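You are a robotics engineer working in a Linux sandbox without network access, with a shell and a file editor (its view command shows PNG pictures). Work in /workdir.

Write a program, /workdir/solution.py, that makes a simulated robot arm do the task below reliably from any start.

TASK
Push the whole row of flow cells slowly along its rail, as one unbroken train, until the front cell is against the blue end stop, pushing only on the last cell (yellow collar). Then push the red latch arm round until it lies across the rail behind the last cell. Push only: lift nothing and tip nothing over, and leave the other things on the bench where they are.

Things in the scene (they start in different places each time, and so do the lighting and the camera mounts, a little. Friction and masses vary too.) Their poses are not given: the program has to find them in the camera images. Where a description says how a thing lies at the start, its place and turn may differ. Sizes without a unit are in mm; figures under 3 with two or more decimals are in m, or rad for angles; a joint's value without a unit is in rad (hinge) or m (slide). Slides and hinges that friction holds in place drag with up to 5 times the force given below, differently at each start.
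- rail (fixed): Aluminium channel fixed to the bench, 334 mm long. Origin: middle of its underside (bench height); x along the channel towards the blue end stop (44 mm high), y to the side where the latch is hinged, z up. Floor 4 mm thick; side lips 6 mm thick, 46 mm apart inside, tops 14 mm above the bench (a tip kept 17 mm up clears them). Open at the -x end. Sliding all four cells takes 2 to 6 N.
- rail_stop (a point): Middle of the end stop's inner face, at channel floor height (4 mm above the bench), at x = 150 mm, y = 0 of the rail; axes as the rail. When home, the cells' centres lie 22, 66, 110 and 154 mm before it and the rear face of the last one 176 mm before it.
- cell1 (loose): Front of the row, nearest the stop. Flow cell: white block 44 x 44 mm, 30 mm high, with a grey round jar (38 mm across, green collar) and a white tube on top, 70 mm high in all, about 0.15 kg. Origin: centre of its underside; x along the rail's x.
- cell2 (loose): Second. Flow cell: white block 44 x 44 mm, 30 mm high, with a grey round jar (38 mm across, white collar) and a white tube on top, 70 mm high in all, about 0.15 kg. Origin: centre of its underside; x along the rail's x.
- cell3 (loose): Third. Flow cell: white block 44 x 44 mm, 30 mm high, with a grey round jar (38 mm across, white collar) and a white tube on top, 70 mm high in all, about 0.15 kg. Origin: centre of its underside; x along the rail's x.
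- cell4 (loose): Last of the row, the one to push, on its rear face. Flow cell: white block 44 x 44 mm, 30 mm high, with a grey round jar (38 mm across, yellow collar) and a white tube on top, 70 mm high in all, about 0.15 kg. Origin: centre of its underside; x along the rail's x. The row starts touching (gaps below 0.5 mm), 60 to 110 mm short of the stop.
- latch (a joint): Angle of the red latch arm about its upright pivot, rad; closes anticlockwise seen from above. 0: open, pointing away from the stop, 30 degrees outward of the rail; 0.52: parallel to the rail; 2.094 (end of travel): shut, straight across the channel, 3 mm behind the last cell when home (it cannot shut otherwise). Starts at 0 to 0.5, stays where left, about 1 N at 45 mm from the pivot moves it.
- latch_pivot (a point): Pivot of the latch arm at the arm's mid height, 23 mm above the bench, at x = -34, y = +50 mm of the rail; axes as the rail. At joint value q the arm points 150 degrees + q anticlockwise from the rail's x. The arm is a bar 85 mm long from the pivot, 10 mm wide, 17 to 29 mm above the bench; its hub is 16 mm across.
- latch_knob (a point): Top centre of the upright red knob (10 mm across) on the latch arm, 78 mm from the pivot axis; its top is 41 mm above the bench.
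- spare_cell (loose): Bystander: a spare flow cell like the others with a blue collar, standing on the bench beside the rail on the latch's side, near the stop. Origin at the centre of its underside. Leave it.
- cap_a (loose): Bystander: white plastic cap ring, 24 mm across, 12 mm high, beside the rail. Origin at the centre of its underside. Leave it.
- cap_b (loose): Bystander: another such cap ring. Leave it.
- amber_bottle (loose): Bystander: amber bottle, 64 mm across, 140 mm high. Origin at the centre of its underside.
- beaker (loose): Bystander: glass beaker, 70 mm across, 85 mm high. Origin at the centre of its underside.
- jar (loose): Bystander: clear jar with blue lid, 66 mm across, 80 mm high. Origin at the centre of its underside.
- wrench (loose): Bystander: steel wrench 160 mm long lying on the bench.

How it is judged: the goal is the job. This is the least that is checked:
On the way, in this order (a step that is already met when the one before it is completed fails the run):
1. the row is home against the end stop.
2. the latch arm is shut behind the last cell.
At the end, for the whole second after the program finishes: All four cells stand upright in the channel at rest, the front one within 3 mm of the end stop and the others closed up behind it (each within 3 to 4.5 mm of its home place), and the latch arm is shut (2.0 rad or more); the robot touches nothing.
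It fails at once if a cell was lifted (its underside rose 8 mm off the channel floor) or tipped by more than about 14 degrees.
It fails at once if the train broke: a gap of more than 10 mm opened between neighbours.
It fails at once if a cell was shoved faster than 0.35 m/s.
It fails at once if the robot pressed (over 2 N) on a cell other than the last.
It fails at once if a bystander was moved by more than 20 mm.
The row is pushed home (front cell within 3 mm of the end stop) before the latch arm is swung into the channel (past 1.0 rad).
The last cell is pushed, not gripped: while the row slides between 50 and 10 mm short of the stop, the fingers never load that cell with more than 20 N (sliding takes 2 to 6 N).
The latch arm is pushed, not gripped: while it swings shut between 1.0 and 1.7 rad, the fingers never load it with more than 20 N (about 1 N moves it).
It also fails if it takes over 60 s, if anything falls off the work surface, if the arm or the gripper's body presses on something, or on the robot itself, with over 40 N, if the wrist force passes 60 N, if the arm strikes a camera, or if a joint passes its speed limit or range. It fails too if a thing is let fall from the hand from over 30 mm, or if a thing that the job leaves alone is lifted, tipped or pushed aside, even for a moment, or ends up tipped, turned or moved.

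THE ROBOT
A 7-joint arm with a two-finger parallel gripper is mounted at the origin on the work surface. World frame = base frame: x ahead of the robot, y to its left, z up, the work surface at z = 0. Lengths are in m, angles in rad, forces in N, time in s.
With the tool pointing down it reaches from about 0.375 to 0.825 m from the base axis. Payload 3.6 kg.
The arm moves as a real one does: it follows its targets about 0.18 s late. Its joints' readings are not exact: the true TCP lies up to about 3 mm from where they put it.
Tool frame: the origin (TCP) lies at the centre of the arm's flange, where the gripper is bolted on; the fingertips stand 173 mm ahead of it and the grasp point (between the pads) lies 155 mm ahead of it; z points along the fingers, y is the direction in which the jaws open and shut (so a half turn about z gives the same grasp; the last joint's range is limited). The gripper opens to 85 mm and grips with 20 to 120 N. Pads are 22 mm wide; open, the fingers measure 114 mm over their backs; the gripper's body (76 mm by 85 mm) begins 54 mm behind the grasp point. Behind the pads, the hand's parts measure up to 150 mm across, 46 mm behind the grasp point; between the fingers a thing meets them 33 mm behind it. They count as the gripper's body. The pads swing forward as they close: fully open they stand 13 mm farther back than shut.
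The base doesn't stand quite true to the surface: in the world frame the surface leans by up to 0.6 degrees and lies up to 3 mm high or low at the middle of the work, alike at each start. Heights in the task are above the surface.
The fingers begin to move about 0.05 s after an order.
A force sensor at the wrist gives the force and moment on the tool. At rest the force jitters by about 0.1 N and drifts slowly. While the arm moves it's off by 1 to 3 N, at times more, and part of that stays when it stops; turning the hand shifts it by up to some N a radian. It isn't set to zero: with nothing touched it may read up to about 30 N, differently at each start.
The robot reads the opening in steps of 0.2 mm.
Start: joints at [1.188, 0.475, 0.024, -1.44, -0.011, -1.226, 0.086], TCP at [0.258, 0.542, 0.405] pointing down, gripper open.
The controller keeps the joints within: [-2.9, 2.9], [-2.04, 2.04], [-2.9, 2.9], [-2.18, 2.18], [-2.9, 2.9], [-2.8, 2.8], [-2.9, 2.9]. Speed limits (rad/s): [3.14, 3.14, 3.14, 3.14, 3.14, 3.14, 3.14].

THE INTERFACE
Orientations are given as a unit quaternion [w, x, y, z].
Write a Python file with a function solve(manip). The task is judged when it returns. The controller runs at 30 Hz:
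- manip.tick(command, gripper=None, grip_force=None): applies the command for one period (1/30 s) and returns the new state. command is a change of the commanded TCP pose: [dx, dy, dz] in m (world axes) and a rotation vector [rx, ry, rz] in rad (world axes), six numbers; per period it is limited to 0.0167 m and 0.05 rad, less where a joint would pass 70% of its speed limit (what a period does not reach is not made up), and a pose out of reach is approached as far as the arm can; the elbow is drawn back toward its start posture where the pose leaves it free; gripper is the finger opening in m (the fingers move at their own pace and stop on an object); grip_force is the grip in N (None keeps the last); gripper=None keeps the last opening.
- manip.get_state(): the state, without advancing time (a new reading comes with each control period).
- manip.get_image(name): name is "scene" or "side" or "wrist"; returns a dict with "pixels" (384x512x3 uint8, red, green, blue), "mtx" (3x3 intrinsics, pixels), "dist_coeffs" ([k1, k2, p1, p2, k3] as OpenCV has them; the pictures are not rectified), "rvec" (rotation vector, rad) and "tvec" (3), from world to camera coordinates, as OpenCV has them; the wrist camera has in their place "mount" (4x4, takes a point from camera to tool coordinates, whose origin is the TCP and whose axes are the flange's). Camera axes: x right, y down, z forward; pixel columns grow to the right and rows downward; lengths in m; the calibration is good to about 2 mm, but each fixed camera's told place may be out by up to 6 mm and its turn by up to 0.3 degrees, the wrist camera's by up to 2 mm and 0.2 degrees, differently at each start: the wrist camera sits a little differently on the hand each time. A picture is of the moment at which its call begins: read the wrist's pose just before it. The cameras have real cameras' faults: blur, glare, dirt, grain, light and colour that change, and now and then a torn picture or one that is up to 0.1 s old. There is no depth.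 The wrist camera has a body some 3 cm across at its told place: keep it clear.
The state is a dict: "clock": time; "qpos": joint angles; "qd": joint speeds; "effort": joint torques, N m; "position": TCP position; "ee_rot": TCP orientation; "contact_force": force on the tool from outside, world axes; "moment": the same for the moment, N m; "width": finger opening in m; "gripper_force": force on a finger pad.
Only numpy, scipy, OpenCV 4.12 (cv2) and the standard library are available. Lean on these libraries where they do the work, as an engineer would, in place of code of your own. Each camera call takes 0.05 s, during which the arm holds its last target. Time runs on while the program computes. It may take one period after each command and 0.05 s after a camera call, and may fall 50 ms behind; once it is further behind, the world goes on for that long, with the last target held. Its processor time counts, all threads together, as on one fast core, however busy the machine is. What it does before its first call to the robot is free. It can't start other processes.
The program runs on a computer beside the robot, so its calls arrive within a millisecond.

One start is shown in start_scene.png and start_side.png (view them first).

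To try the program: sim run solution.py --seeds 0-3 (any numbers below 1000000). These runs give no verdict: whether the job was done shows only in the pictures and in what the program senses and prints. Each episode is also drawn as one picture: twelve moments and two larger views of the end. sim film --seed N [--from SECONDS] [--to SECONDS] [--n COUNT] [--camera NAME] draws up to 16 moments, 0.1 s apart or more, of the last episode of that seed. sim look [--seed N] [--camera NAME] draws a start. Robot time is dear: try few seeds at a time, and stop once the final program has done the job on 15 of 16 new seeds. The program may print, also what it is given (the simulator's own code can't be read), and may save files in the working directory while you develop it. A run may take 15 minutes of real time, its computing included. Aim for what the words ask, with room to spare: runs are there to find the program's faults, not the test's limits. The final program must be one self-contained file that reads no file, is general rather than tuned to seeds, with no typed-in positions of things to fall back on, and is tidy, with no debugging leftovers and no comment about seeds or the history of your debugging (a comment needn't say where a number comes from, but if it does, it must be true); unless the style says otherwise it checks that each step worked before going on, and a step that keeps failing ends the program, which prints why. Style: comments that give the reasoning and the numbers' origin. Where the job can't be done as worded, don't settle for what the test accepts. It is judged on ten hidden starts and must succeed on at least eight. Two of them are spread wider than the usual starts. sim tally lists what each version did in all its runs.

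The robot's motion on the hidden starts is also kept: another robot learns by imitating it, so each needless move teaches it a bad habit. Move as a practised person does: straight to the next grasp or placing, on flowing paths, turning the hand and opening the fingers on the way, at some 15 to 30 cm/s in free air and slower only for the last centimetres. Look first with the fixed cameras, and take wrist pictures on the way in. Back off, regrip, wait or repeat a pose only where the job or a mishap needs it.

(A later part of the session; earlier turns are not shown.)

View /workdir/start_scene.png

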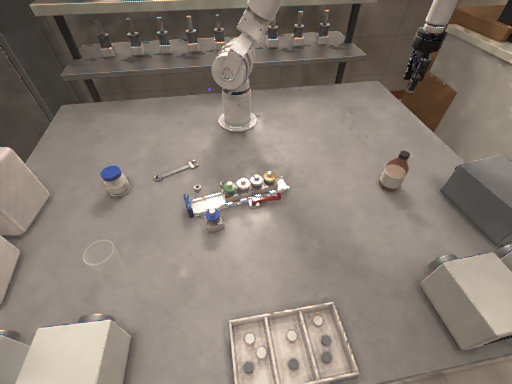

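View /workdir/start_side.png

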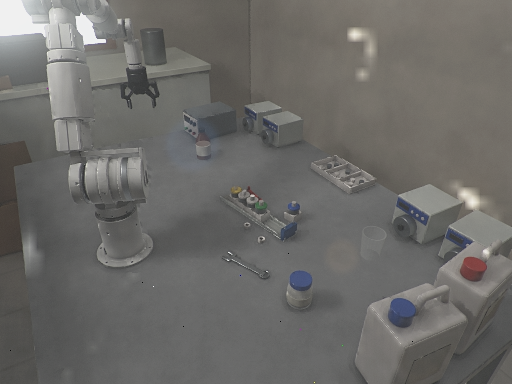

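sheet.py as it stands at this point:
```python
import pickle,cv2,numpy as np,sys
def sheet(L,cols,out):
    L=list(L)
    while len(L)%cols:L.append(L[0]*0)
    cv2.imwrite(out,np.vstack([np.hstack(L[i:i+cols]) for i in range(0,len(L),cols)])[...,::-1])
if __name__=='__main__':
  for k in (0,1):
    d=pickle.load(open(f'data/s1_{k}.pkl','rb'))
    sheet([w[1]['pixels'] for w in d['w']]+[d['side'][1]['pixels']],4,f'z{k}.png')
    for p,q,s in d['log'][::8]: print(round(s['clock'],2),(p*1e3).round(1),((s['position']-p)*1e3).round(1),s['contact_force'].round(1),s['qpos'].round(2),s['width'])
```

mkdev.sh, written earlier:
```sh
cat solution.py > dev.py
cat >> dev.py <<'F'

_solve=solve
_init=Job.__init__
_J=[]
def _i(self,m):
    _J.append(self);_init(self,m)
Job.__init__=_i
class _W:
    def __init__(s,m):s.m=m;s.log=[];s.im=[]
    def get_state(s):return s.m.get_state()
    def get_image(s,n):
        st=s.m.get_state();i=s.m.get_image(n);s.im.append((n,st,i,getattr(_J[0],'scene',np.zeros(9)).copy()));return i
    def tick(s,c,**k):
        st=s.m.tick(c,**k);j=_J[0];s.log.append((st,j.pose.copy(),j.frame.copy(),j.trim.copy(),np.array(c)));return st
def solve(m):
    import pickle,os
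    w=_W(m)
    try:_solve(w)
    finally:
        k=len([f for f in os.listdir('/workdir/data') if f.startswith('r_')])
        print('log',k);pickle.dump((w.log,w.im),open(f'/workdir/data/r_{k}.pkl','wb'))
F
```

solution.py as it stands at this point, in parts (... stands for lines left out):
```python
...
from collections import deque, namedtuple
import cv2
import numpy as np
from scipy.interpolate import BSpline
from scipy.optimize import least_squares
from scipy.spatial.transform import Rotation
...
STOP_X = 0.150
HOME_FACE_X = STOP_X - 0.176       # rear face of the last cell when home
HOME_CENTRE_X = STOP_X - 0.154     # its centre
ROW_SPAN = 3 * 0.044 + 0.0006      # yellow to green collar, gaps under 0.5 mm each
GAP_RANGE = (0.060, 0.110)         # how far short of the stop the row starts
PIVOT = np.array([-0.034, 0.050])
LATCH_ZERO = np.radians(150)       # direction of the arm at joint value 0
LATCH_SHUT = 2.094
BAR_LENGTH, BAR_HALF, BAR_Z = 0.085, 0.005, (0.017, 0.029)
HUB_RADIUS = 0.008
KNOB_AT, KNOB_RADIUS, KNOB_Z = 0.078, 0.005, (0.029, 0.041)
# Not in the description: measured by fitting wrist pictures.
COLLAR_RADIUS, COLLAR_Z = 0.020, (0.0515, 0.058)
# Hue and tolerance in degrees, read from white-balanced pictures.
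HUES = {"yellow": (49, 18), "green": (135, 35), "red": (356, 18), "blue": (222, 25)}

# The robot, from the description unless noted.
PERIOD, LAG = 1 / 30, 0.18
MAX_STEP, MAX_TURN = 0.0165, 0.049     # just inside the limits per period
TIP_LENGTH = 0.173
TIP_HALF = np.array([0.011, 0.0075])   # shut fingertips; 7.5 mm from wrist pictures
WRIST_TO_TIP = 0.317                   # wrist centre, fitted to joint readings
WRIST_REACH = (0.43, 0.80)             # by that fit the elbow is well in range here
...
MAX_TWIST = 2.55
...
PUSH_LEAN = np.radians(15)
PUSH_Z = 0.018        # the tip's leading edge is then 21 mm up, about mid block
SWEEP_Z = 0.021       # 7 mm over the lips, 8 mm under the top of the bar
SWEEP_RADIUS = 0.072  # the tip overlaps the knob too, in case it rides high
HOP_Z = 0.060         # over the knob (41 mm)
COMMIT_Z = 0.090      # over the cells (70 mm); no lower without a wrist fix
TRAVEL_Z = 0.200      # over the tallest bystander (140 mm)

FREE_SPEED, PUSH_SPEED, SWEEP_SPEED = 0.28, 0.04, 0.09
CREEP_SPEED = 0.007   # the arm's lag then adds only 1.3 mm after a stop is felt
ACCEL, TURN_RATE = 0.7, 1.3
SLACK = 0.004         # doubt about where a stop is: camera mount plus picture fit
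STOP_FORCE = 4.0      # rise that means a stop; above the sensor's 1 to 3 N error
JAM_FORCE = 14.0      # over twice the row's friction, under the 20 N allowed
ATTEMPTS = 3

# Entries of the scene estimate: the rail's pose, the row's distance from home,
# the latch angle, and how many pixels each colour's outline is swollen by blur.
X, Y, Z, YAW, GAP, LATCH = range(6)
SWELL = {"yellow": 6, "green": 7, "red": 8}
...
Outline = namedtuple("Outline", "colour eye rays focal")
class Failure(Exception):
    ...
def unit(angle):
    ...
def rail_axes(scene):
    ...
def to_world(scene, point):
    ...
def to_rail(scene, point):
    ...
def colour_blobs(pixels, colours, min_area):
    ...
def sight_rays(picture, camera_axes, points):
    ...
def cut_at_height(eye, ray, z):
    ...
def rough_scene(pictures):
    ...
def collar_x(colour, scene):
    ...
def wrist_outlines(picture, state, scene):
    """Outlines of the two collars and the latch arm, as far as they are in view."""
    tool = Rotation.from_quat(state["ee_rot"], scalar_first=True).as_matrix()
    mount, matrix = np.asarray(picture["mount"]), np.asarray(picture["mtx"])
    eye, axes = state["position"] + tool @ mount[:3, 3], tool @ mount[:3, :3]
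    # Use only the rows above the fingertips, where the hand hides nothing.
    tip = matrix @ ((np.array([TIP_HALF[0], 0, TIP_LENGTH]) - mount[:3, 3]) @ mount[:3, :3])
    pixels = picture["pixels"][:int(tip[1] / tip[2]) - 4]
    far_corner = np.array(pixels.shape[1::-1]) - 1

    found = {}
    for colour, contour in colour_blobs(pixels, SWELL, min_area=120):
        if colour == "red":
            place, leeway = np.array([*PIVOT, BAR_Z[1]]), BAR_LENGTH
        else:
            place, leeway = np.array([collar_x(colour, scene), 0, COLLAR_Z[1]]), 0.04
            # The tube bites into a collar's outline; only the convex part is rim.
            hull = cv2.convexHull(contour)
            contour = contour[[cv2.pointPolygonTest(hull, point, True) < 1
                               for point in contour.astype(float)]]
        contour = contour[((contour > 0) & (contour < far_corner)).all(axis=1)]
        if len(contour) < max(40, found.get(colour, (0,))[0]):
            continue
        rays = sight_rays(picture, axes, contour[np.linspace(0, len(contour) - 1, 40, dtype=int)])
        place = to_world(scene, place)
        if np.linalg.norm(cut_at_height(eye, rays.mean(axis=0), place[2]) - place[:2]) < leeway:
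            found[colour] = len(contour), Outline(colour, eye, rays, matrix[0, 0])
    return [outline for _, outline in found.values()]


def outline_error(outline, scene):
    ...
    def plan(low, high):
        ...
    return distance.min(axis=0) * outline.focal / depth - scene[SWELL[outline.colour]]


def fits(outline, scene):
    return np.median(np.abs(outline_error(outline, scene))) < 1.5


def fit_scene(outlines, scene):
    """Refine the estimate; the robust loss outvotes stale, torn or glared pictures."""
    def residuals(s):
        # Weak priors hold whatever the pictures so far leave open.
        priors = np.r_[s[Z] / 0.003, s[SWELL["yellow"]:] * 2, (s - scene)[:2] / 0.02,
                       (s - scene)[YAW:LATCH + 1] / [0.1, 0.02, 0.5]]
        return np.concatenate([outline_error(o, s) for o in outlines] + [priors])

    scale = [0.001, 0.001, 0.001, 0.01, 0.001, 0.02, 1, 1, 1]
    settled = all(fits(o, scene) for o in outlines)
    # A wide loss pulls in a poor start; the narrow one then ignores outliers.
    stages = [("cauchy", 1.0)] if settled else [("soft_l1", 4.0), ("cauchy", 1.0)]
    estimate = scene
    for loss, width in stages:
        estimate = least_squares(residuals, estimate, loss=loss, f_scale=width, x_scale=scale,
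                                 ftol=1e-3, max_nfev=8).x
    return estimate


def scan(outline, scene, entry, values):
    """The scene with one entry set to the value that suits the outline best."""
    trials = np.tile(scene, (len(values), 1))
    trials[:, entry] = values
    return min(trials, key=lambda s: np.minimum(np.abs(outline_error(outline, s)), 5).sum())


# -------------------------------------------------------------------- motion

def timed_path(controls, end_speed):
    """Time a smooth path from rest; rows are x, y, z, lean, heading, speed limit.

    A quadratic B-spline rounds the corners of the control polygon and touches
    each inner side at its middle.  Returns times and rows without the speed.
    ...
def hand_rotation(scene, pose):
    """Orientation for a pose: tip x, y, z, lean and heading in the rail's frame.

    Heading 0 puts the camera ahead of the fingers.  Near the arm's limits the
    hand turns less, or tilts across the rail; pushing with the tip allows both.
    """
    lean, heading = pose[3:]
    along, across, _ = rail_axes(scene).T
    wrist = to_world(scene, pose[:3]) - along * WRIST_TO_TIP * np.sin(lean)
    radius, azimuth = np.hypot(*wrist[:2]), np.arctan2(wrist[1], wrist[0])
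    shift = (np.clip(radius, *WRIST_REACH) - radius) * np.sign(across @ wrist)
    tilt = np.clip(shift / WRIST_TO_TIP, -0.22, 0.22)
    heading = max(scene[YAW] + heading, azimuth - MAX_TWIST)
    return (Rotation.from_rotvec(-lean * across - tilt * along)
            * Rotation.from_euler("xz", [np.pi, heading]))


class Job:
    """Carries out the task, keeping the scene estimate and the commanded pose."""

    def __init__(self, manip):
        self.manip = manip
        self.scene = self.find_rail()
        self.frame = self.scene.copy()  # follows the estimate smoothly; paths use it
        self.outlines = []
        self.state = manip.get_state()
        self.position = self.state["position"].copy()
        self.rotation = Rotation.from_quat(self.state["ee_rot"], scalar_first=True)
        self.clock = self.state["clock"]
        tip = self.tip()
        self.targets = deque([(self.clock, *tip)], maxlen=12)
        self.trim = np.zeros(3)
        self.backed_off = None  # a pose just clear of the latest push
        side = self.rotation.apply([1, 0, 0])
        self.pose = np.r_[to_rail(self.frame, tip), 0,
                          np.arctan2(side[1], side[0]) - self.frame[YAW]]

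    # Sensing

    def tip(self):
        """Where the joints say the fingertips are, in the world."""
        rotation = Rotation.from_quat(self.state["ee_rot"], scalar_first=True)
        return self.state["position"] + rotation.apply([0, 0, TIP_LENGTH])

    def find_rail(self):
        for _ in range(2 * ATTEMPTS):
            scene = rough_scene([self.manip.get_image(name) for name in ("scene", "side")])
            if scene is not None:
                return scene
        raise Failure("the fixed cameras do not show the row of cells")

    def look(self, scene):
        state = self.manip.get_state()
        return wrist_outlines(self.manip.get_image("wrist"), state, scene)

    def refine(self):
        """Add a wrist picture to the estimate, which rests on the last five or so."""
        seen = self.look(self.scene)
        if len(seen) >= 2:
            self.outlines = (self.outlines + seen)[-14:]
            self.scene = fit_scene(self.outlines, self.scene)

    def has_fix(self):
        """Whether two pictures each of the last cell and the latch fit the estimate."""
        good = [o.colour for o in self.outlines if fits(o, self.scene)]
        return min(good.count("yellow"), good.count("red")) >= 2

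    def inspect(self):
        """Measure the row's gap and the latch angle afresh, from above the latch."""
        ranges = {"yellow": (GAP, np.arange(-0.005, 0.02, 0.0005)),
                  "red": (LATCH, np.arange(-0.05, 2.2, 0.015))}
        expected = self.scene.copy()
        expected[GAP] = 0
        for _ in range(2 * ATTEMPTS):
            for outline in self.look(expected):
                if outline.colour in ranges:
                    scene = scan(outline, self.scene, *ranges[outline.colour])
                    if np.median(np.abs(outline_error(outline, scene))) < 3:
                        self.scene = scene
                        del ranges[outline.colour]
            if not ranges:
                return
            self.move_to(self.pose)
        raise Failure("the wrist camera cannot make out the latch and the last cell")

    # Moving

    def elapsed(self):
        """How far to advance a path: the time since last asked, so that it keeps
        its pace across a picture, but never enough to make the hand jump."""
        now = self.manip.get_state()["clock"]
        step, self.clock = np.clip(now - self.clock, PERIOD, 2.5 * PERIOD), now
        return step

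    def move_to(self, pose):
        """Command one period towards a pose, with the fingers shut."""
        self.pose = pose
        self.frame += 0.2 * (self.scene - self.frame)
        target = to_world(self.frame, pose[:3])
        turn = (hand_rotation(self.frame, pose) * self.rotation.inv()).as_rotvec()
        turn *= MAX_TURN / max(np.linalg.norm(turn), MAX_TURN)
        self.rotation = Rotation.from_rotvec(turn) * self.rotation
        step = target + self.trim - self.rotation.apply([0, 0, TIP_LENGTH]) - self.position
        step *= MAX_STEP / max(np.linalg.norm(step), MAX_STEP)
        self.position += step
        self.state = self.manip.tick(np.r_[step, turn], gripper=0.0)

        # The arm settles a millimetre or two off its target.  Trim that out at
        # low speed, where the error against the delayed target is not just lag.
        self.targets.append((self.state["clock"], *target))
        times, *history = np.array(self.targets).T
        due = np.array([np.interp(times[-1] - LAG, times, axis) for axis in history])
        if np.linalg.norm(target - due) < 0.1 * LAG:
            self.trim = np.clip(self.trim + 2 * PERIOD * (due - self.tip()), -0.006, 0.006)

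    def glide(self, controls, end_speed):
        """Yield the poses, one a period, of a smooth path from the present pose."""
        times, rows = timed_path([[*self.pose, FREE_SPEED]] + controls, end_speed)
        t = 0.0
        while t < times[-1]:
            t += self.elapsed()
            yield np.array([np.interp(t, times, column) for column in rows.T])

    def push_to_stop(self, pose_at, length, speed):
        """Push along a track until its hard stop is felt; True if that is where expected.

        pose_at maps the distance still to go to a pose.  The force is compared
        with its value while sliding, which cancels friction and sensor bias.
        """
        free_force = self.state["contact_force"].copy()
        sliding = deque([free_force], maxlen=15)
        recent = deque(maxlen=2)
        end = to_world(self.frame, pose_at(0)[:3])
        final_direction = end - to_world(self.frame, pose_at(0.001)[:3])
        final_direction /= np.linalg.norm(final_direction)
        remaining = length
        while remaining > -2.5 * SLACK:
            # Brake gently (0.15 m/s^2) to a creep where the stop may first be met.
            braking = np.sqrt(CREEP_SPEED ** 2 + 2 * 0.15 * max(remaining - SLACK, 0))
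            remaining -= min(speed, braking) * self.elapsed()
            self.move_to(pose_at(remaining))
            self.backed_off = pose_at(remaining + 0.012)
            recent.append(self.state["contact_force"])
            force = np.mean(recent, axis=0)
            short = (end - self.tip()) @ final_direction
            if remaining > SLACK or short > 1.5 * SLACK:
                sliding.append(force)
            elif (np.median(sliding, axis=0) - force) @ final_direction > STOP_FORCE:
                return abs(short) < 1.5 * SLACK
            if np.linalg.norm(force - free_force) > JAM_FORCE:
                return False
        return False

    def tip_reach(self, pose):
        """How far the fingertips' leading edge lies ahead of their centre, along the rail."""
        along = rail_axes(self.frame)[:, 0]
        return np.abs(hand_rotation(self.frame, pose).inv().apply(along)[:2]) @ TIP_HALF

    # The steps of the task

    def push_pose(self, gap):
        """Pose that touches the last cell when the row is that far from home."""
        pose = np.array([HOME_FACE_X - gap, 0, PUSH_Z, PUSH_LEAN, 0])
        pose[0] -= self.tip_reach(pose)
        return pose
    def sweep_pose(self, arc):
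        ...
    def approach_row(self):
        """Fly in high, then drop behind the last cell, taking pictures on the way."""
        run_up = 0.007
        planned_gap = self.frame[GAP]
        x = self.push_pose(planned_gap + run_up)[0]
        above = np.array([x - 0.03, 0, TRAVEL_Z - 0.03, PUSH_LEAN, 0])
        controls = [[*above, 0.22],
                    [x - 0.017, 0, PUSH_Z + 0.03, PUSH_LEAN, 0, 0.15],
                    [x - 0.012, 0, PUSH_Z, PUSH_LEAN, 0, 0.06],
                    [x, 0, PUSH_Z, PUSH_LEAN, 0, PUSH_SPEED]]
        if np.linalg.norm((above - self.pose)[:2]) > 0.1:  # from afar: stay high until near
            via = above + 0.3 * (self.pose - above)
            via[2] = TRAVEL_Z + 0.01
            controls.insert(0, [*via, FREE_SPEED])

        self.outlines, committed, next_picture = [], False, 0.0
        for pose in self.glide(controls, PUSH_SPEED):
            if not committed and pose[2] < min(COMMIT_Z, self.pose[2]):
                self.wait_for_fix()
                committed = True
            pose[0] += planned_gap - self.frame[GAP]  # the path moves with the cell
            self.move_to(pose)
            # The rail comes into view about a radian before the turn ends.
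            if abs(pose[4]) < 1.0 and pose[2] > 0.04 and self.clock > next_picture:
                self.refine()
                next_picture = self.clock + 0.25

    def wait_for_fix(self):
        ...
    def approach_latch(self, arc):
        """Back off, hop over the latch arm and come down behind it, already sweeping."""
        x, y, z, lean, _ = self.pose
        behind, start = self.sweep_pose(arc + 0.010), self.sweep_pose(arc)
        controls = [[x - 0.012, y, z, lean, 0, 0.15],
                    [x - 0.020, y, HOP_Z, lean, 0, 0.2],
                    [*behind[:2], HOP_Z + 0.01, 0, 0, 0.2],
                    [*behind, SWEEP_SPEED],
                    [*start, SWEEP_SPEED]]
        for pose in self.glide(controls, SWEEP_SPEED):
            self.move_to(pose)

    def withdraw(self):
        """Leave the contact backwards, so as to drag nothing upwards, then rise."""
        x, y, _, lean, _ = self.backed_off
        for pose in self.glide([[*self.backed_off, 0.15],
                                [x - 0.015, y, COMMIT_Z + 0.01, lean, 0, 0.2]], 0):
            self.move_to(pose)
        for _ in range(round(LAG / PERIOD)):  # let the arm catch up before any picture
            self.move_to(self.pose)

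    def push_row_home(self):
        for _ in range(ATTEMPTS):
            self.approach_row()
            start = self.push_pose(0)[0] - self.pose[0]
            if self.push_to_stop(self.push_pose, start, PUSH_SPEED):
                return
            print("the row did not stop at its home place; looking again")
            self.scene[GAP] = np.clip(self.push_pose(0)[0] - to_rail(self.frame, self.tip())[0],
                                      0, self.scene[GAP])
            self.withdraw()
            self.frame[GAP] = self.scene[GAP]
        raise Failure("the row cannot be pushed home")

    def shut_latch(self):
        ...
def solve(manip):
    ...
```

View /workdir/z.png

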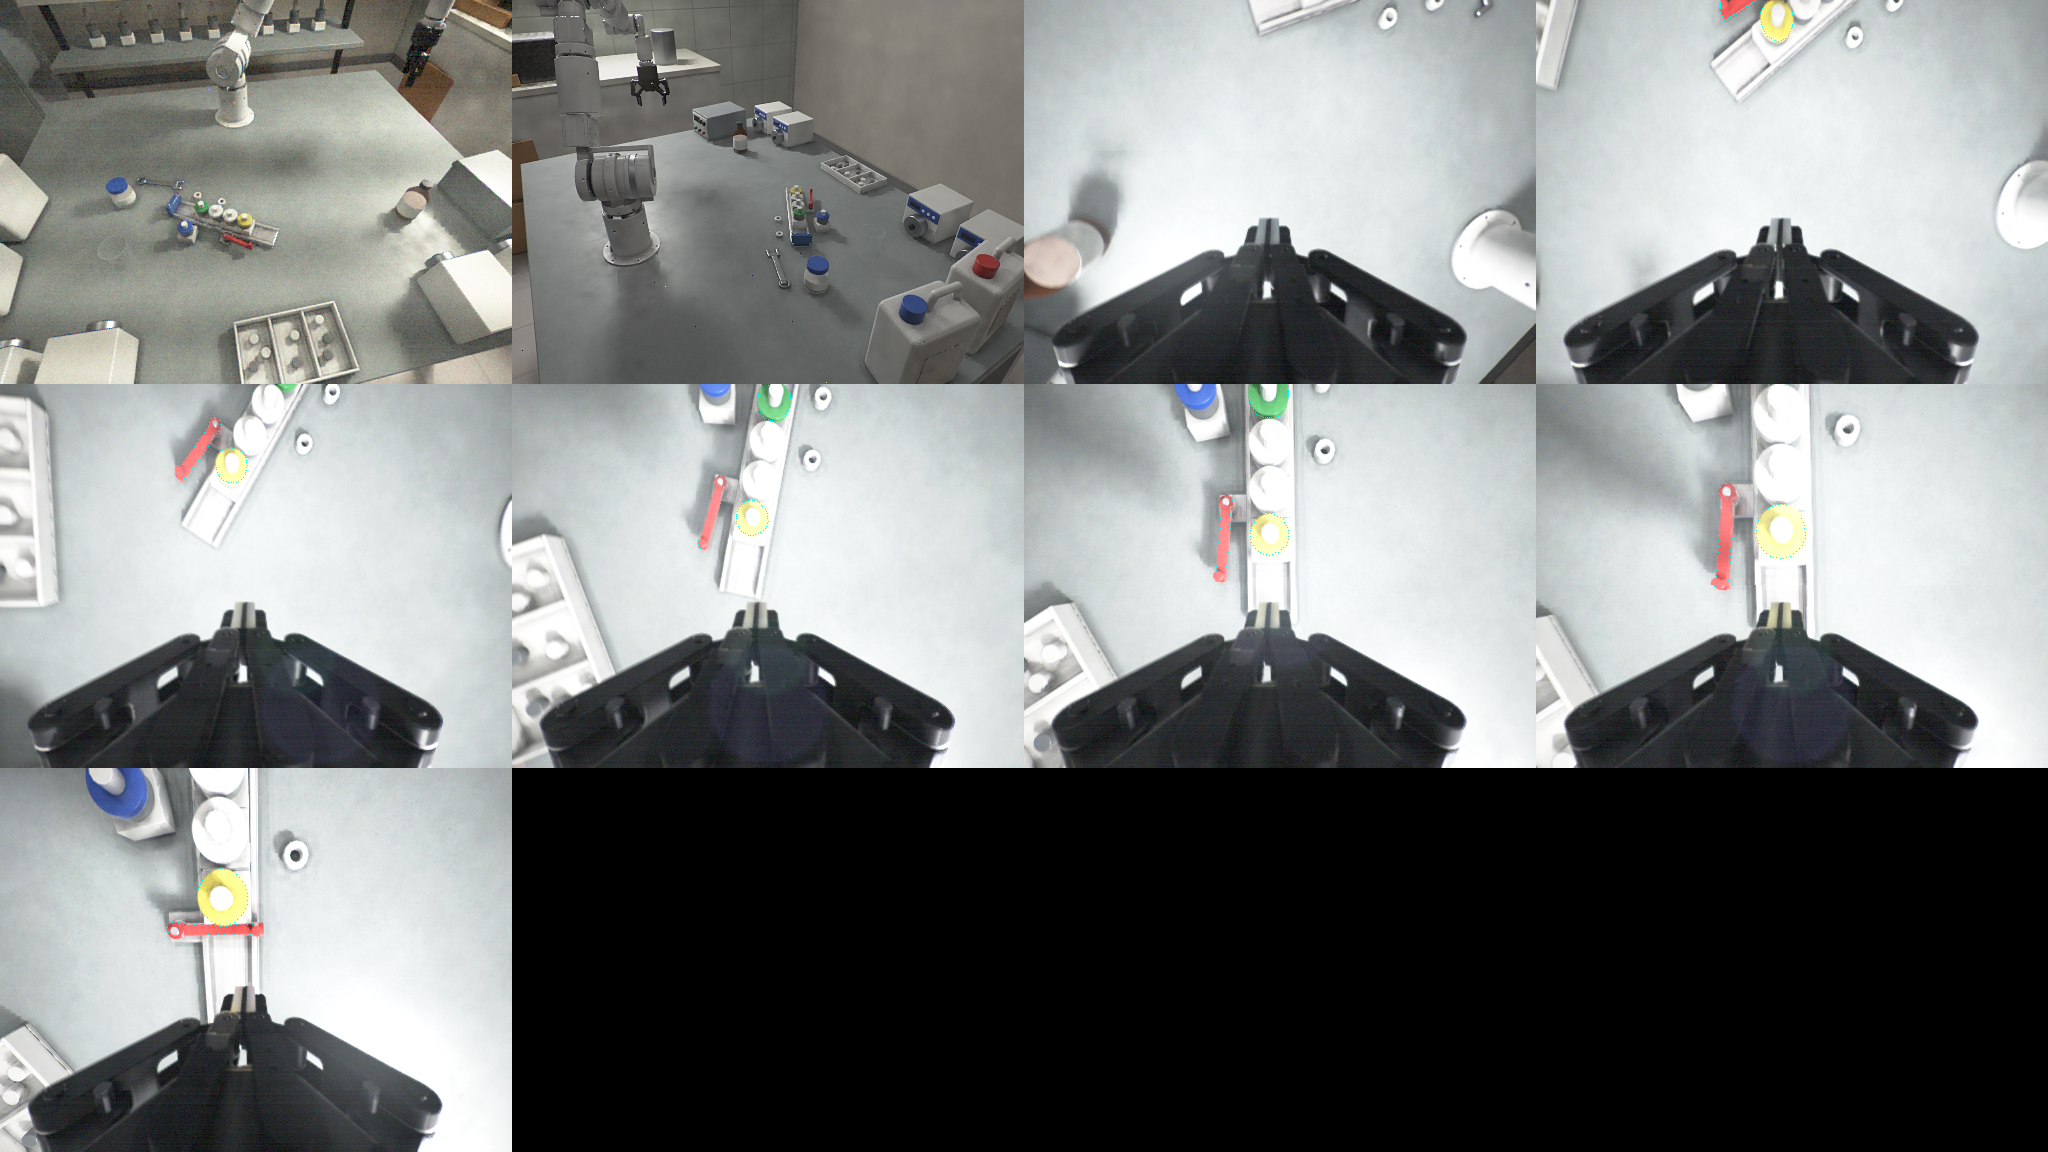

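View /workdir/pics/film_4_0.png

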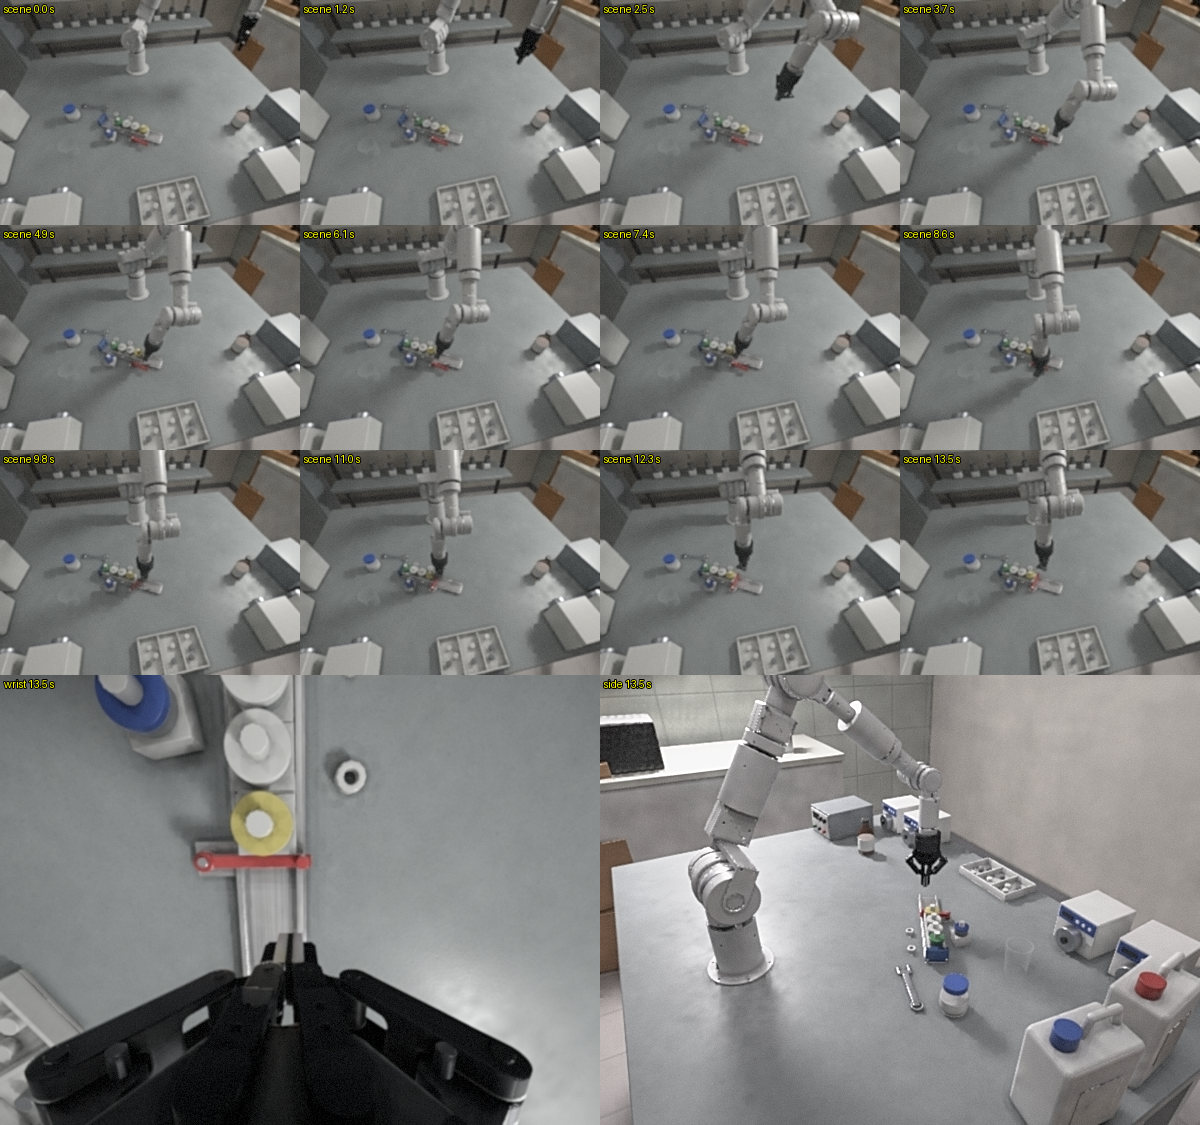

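```bash
cd /workdir; python3 - <<'E'
s=open('solution.py').read()
def rep(a,b):
    global s
    assert s.count(a)==1,a
    s=s.replace(a,b)
rep('"yellow": (49, 18)','"yellow": (52, 22)')
rep('''CREEP_SPEED = 0.007   # the arm's lag then adds only 1.3 mm after a stop is felt''','''CREEP_SPEED = 0.010   # the arm's lag then adds 2 mm after a stop is felt, some 6 N''')
rep('''        if colour == "red":
            place, leeway = np.array([*PIVOT, BAR_Z[1]]), BAR_LENGTH
''','''        if colour == "red":
            # Cut off by the picture's edge, the bar could slide along itself in the fit.
            if not ((contour > 0) & (contour < far_corner)).all():
                continue
            place, leeway = np.array([*PIVOT, BAR_Z[1]]), BAR_LENGTH
''')
rep('''        contour = contour[((contour > 0) & (contour < far_corner)).all(axis=1)]
''','''            contour = contour[((contour > 0) & (contour < far_corner)).all(axis=1)]
''')
a=s.index('def fit_scene');b=s.index('# -------------------------------------------------------------------- motion')
s=s[:a]+'''def fit_scene(outlines, scene, free=slice(None)):
    """Refine the estimate's free entries so that the parts match their outlines."""
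    def with_values(values):
        trial = scene.copy()
        trial[free] = values
        return trial

    def residuals(values):
        trial = with_values(values)
        # Weak priors hold whatever the pictures so far leave open.
        change = (trial - scene)[[X, Y, YAW, GAP, LATCH]] / [0.01, 0.01, 0.03, 0.01, 0.3]
        priors = np.r_[trial[Z] / 0.003, trial[list(SWELL.values())] / 0.5, change]
        return np.concatenate([outline_error(o, trial) for o in outlines] + [priors])

    # A wide loss pulls in a poor start; the narrow one then outvotes stale, torn
    # or glared pictures.
    settled = all(fits(o, scene) for o in outlines)
    stages = [("cauchy", 1.0)] if settled else [("soft_l1", 4.0), ("cauchy", 1.0)]
    scale = np.array([0.001, 0.001, 0.001, 0.01, 0.001, 0.02, 1, 1, 1])  # about a pixel each
    values = scene[free]
    for loss, width in stages:
        values = least_squares(residuals, values, loss=loss, f_scale=width,
                               x_scale=scale[free], ftol=1e-3, max_nfev=8).x
    return with_values(values)


def search_latch(outline, scene):
    """The scene with the latch at the angle, of its whole travel, that suits the outline."""
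    trials = np.tile(scene, (40, 1))
    trials[:, LATCH] = np.linspace(0, LATCH_SHUT, len(trials))
    return min(trials, key=lambda trial: np.abs(outline_error(outline, trial)).sum())


'''+s[b:]
rep('''            found[colour] = len(contour), Outline(colour, eye, rays, matrix[0, 0])
    return [outline for _, outline in found.values()]''','''            found[colour] = Outline(colour, eye, rays, matrix[0, 0])
    return found''')
rep('''    found = {}
    for colour, contour in colour_blobs(pixels, SWELL, min_area=120):
''','''    found = {}
    blobs = sorted(colour_blobs(pixels, SWELL, min_area=120), key=lambda blob: len(blob[1]))
    for colour, contour in blobs:  # of two patches that could be a part, the larger wins
''')
rep("if len(contour) < max(40, found.get(colour, (0,))[0]):","if len(contour) < 40:")
rep('"""Outlines of the two collars and the latch arm, as far as they are in view."""','"""Outlines of the two collars and the latch arm by colour, as far as they are in view."""')
a=s.index('    def look(self');b=s.index('    # Moving')
s=s[:a]+'''    def look(self):
        state = self.manip.get_state()
        return wrist_outlines(self.manip.get_image("wrist"), state, self.scene)

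    def refine(self):
        """Add a wrist picture to the estimate, which rests on the last five or so."""
        seen = self.look()
        if "red" in seen and len(seen) >= 2:  # the latch fixes the rail, a collar the row
            self.outlines = (self.outlines + list(seen.values()))[-14:]
            self.scene = fit_scene(self.outlines, self.scene)

    def has_fix(self):
        """Whether at least two outlines each of the latch and of collars fit the estimate."""
        good = [o.colour == "red" for o in self.outlines if fits(o, self.scene)]
        return min(good.count(True), good.count(False)) >= 2

    def inspect(self):
        """Measure the latch angle and the row's gap afresh, from above the latch."""
        for _ in range(2 * ATTEMPTS):
            seen = self.look()
            if "red" in seen:
                # Letting the rail shift too measures both against the pivot as seen now.
                scene = fit_scene(list(seen.values()), search_latch(seen["red"], self.scene),
                                  free=[X, Y, GAP, LATCH])
                if fits(seen["red"], scene):
                    self.scene[[GAP, LATCH]] = scene[[GAP, LATCH]]
                    return
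            self.move_to(self.pose)
        raise Failure("the wrist camera cannot make out the latch")

'''+s[b:]
rep('''            if remaining > SLACK or short > 1.5 * SLACK:
                sliding.append(force)
            elif (np.median(sliding, axis=0) - force) @ final_direction > STOP_FORCE:
                return abs(short) < 1.5 * SLACK
            if np.linalg.norm(force - free_force) > JAM_FORCE:
                return False
        return False
''','''            if short > SLACK:
                sliding.append(force)
            rise = (np.median(sliding, axis=0) - force) @ final_direction
            if (short < SLACK and rise > STOP_FORCE
                    or np.linalg.norm(force - free_force) > JAM_FORCE):
                return abs(short) < SLACK
        return False
''')
rep("while remaining > -2.5 * SLACK:","while remaining > -2 * SLACK:  # the arm gives a few mm under load")
rep('''            # Brake gently (0.15 m/s^2) to a creep where the stop may first be met.
            braking = np.sqrt(CREEP_SPEED ** 2 + 2 * 0.15 * max(remaining - SLACK, 0))''','''            # Brake gently (0.15 m/s^2) to a creep just before the stop is due.
            braking = np.sqrt(CREEP_SPEED ** 2 + 2 * 0.15 * max(remaining - SLACK / 2, 0))''')
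rep("SLACK = 0.004         # doubt about where a stop is: camera mount plus picture fit","SLACK = 0.007         # most a stop may be from where it was seen: mount, joints and fit")
rep('''            # The rail comes into view about a radian before the turn ends.
            if abs(pose[4]) < 1.0 and pose[2] > 0.04 and self.clock > next_picture:
                self.refine()
                next_picture = self.clock + 0.25
''','''            # The row and the whole latch are in view from here to the landing.
            in_view = np.linalg.norm((pose - above)[:2]) < 0.075 and pose[2] > 0.04
            if in_view and self.clock > next_picture:
                self.refine()
                next_picture = self.clock + 0.18
''')
rep('''        x, y, z, lean, _ = self.pose
        behind, start = self.sweep_pose(arc + 0.010), self.sweep_pose(arc)
        controls = [[x - 0.012, y, z, lean, 0, 0.15],
                    [x - 0.020, y, HOP_Z, lean, 0, 0.2],
                    [*behind[:2], HOP_Z + 0.01, 0, 0, 0.2],
                    [*behind, SWEEP_SPEED],
                    [*start, SWEEP_SPEED]]
''','''        behind, start = self.sweep_pose(arc + 0.010), self.sweep_pose(arc)
        controls = self.way_out(HOP_Z) if self.pose[2] < HOP_Z else []
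        controls += [[*behind[:2], HOP_Z + 0.01, 0, 0, 0.2],
                     [*behind, SWEEP_SPEED],
                     [*start, SWEEP_SPEED]]
''')
a=s.index('    def withdraw');b=s.index('        for _ in range(round(LAG')
s=s[:a]+'''    def withdraw(self):
        for pose in self.glide(self.way_out(COMMIT_Z + 0.01), 0):
            self.move_to(pose)
'''+s[b:]
rep('''    # The steps of the task
''','''    def way_out(self, height):
        """Path controls that leave a push: level at first, so as to drag nothing upwards."""
        x, y, _, lean, _ = self.backed_off
        return [[*(self.pose + self.backed_off) / 2, 0.15], [*self.backed_off, 0.15],
                [x - 0.008, y, height, lean, 0, 0.2]]

    # The steps of the task
''')
rep("pose_at(remaining + 0.012)","pose_at(remaining + 0.016)")
rep('''PUSH_SPEED):
                return
''','''PUSH_SPEED):
                self.scene[GAP] = 0
                return
''')
open('solution.py','w').write(s)
E
cat > summ.py <<'E'
import pickle,sys,numpy as np,cv2,solution as S
from scipy.spatial.transform import Rotation as R
from sheet import sheet
np.set_printoptions(precision=1,suppress=True,linewidth=170)
L=[]
for k in sys.argv[1:]:
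    log,im=pickle.load(open(f'data/r_{k}.pkl','rb'))
    t=np.array([l[0]['clock'] for l in log]);pose=np.array([l[1] for l in log]);q=np.array([l[0]['qpos'] for l in log])
    tip=np.array([S.to_rail(l[2],l[0]['position']+R.from_quat(l[0]['ee_rot'],scalar_first=True).apply([0,0,.173])) for l in log])*1e3
    F=np.array([(l[0]['contact_force']-log[0][0]['contact_force'])@S.rail_axes(l[2]) for l in log])
    P=(pose[:,3]>.26)&(pose[:,2]<.0181);W=(abs(pose[:,3])<1e-6)&(pose[:,2]<.0211)
    i=np.flatnonzero(P)[-1];j=np.flatnonzero(W)[-1];lip=W&(tip[:,1]<40)
    print(f"log {k} T {t[-1]:.1f} maxdt {np.diff(t).max():.2f} home x {tip[i,0]:.1f} Fx {F[P,0].min():.1f} slide {np.median(F[P,0]):.1f} z {tip[P,2].min():.1f} | latch x {tip[j,0]:.1f} Fx {F[W,0].min():.1f} z {tip[lip,2].min():.1f}..{tip[lip,2].max():.1f} q4 {q[:,3].min():.2f} q7 {q[:,6].max():.2f}")
    for n,st,p,sc in im[2:]:print('   ',n,round(st['clock'],2),sc*[1e3,1e3,1e3,57.3,1e3,57.3,1,1,1])
    w=[x for x in im if x[0]=='wrist']
    for n,st,p,sc in (w[0],w[len(w)//2],w[-2],w[-1]):
        px=p['pixels'].copy();Rt=R.from_quat(st['ee_rot'],scalar_first=True).as_matrix()@p['mount'][:3,:3]
        for o in S.wrist_outlines(p,st,sc).values():
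            u=(o.rays@Rt)@p['mtx'].T;u=(u[:,:2]/u[:,2:]).round().astype(int);px[u[:,1],u[:,0]]=(0,255,255)
        L.append(px[:260])
sheet(L,4,'z.png')
E
sh mkdev.sh; sim run dev.py --seeds 1,2,3,23,34,35; python3 summ.py 1 2 3 4 5 6
```

View /workdir/z.png

```text
seed 1: ran (13.25 s)
  peaks (forces smoothed over 0.04 s; joint_speed as a share of its limit): {'wrist_N': 9.72, 'joint_speed': 0.27}
  printed:
    seen: row -0.0 mm from home, latch at 2.08 rad
    done: the row is home and the latch is shut
    log 2
seed 2: ran (14.05 s)
  peaks (forces smoothed over 0.04 s; joint_speed as a share of its limit): {'wrist_N': 11.02, 'joint_speed': 0.26}
  printed:
    seen: row 0.0 mm from home, latch at 2.09 rad
    done: the row is home and the latch is shut
    log 1
seed 3: ran (13.75 s)
  peaks (forces smoothed over 0.04 s; joint_speed as a share of its limit): {'wrist_N': 13.43, 'joint_speed': 0.28}
  printed:
    seen: row -0.7 mm from home, latch at 2.09 rad
    done: the row is home and the latch is shut
    log 3
seed 23: ran (13.95 s)
  peaks (forces smoothed over 0.04 s; joint_speed as a share of its limit): {'wrist_N': 13.04, 'joint_speed': 0.29}
  printed:
    seen: row -1.1 mm from home, latch at 2.09 rad
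    done: the row is home and the latch is shut
    log 4
seed 34: ran (13.35 s)
  peaks (forces smoothed over 0.04 s; joint_speed as a share of its limit): {'wrist_N': 9.61, 'joint_speed': 0.29}
  printed:
    seen: row -0.0 mm from home, latch at 2.09 rad
    done: the row is home and the latch is shut
    log 5
seed 35: ran (13.45 s)
  peaks (forces smoothed over 0.04 s; joint_speed as a share of its limit): {'wrist_N': 9.16, 'joint_speed': 0.3}
  printed:
    seen: row 0.1 mm from home, latch at 2.08 rad
    done: the row is home and the latch is shut
    log 6
seed 1 drawn, picture: /workdir/pics/film_10_1.png
seed 2 drawn, picture: /workdir/pics/film_10_2.png
seed 3 drawn, picture: /workdir/pics/film_10_3.png
seed 23 drawn, picture: /workdir/pics/film_10_23.png
seed 34 drawn, picture: /workdir/pics/film_10_34.png
seed 35 drawn, picture: /workdir/pics/film_10_35.png
6 run
log 1 T 12.7 maxdt 0.08 home x -32.2 Fx -7.4 slide -1.3 z 15.7 | latch x -46.1 Fx -9.9 z 20.7..22.1 q4 -2.03 q7 2.16
    wrist 2.4 [ 458.5 -111.1    0.  -115.7   85.    14.3    0.     0.     0. ]
    wrist 2.58 [ 451.  -110.9   -0.2 -115.4   80.9    1.2    0.2    0.    -0.3]
    wrist 2.77 [ 451.3 -110.2    0.3 -115.5   80.9    1.2   -0.     0.    -0.4]
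    wrist 2.95 [ 451.8 -109.2    2.  -115.5   80.7    1.4   -0.1   -1.    -0.5]
    wrist 3.13 [ 452.3 -109.     2.  -115.6   80.5    1.3   -0.2   -0.7   -0.6]
    wrist 3.32 [ 452.5 -108.9    2.4 -115.7   80.4    1.4   -0.2   -0.8   -0.6]
    wrist 12.7 [ 452.6 -108.9    2.4 -115.8    0.     1.6   -0.3   -0.8   -0.6]
log 2 T 11.9 maxdt 0.08 home x -33.4 Fx -8.8 slide -2.1 z 14.8 | latch x -47.9 Fx -9.4 z 20.8..21.9 q4 -1.66 q7 1.55
    wrist 1.77 [640.7  45.8   0.  -61.9  95.   14.3   0.    0.    0. ]
    wrist 1.95 [633.4  49.5  -0.1 -61.4  94.6  19.3   0.2   0.   -0.5]
    wrist 2.13 [633.5  50.1   1.2 -61.3  94.7  19.6   0.1  -0.3  -0.5]
    wrist 2.32 [633.8  50.1   1.7 -61.3  95.1  19.7   0.1  -0.2  -0.5]
    wrist 2.5 [633.9  50.2   2.  -61.3  95.1  19.7   0.1  -0.2  -0.6]
    wrist 2.68 [634.1  50.    1.7 -61.3  95.1  19.7   0.2  -0.2  -0.6]
    wrist 11.9 [634.3  49.9   1.5 -61.4   0.   19.7   0.2  -0.2  -0.6]
log 3 T 12.4 maxdt 0.08 home x -34.2 Fx -10.0 slide -1.2 z 15.8 | latch x -48.4 Fx -9.4 z 20.9..21.2 q4 -2.07 q7 1.76
    wrist 2.03 [ 454.1 -122.     0.   -85.4  105.    14.3    0.     0.     0. ]
    wrist 2.22 [ 454.1 -122.     0.   -85.4  105.    14.3    0.     0.     0. ]
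    wrist 2.4 [ 448.5 -121.2    2.   -84.7  106.1   13.7    0.2    0.    -0.5]
    wrist 2.58 [ 448.6 -120.4    3.1  -84.7  105.8   13.9    0.1   -0.2   -0.6]
    wrist 2.77 [ 448.8 -120.4    3.3  -84.7  105.9   13.9    0.1   -0.3   -0.6]
    wrist 2.95 [ 448.9 -120.4    3.6  -84.7  105.8   13.9    0.1   -0.3   -0.7]
    wrist 12.4 [ 448.9 -120.7    3.3  -84.7    0.    14.     0.1   -0.2   -0.7]
log 4 T 12.6 maxdt 0.08 home x -32.9 Fx -7.9 slide -1.1 z 15.5 | latch x -46.3 Fx -12.8 z 20.9..21.9 q4 -1.94 q7 2.30
    wrist 2.37 [ 488.   -16.3    0.  -117.2   75.    14.3    0.     0.     0. ]
    wrist 2.55 [ 490.   -12.6   -0.4 -114.5   77.5   10.    -0.     0.    -0.5]
    wrist 2.73 [ 490.2  -11.9    0.5 -114.6   77.2   10.1   -0.1   -0.2   -0.4]
    wrist 2.92 [ 490.6  -11.6    0.7 -114.5   77.1   10.1   -0.    -0.2   -0.4]
    wrist 3.1 [ 490.9  -11.5    0.8 -114.5   77.1   10.    -0.    -0.2   -0.4]
    wrist 3.28 [ 491.1  -11.5    0.9 -114.5   77.2   10.1   -0.    -0.2   -0.4]
    wrist 12.6 [ 491.3  -11.1    1.1 -114.6    0.    10.3   -0.1   -0.2   -0.4]
log 5 T 12.0 maxdt 0.08 home x -32.7 Fx -7.7 slide -1.4 z 15.0 | latch x -46.7 Fx -10.4 z 20.9..21.8 q4 -2.02 q7 1.85
    wrist 1.9 [490.2  -6.5   0.  -80.7  85.   14.3   0.    0.    0. ]
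    wrist 2.08 [484.4  -4.9  -0.  -80.5  86.3  15.6   0.1   0.   -0.2]
    wrist 2.27 [484.2  -4.1   1.4 -80.7  86.2  15.8   0.   -0.5  -0.3]
    wrist 2.45 [484.6  -3.7   2.  -80.6  86.1  15.9  -0.   -0.3  -0.3]
    wrist 2.63 [484.9  -3.5   2.3 -80.5  86.1  15.9  -0.1  -0.2  -0.4]
    wrist 2.82 [485.2  -3.6   2.5 -80.5  86.2  16.   -0.1  -0.2  -0.4]
    wrist 12.0 [485.3  -3.6   2.6 -80.7   0.   16.   -0.1  -0.1  -0.5]
log 6 T 12.1 maxdt 0.08 home x -34.0 Fx -8.8 slide -2.0 z 15.0 | latch x -48.4 Fx -9.2 z 20.9..21.7 q4 -1.92 q7 1.70
    wrist 1.63 [537.9  65.8   0.  -62.4 105.   14.3   0.    0.    0. ]
    wrist 1.82 [530.   71.8  -0.2 -61.3 105.5   5.3  -0.   -0.   -0.6]
    wrist 2.0 [530.1  71.6  -0.6 -61.3 105.4   5.2  -0.   -0.2  -0.5]
    wrist 2.18 [530.3  71.7  -0.7 -61.3 105.4   5.2  -0.1  -0.3  -0.5]
    wrist 2.37 [530.5  71.8  -0.6 -61.3 105.5   5.2  -0.2  -0.2  -0.5]
    wrist 2.55 [530.9  71.7  -1.1 -61.2 105.6   5.2  -0.2  -0.3  -0.5]
    wrist 12.1 [531.1  71.7  -1.2 -61.4   0.    5.3  -0.2  -0.2  -0.6]
```

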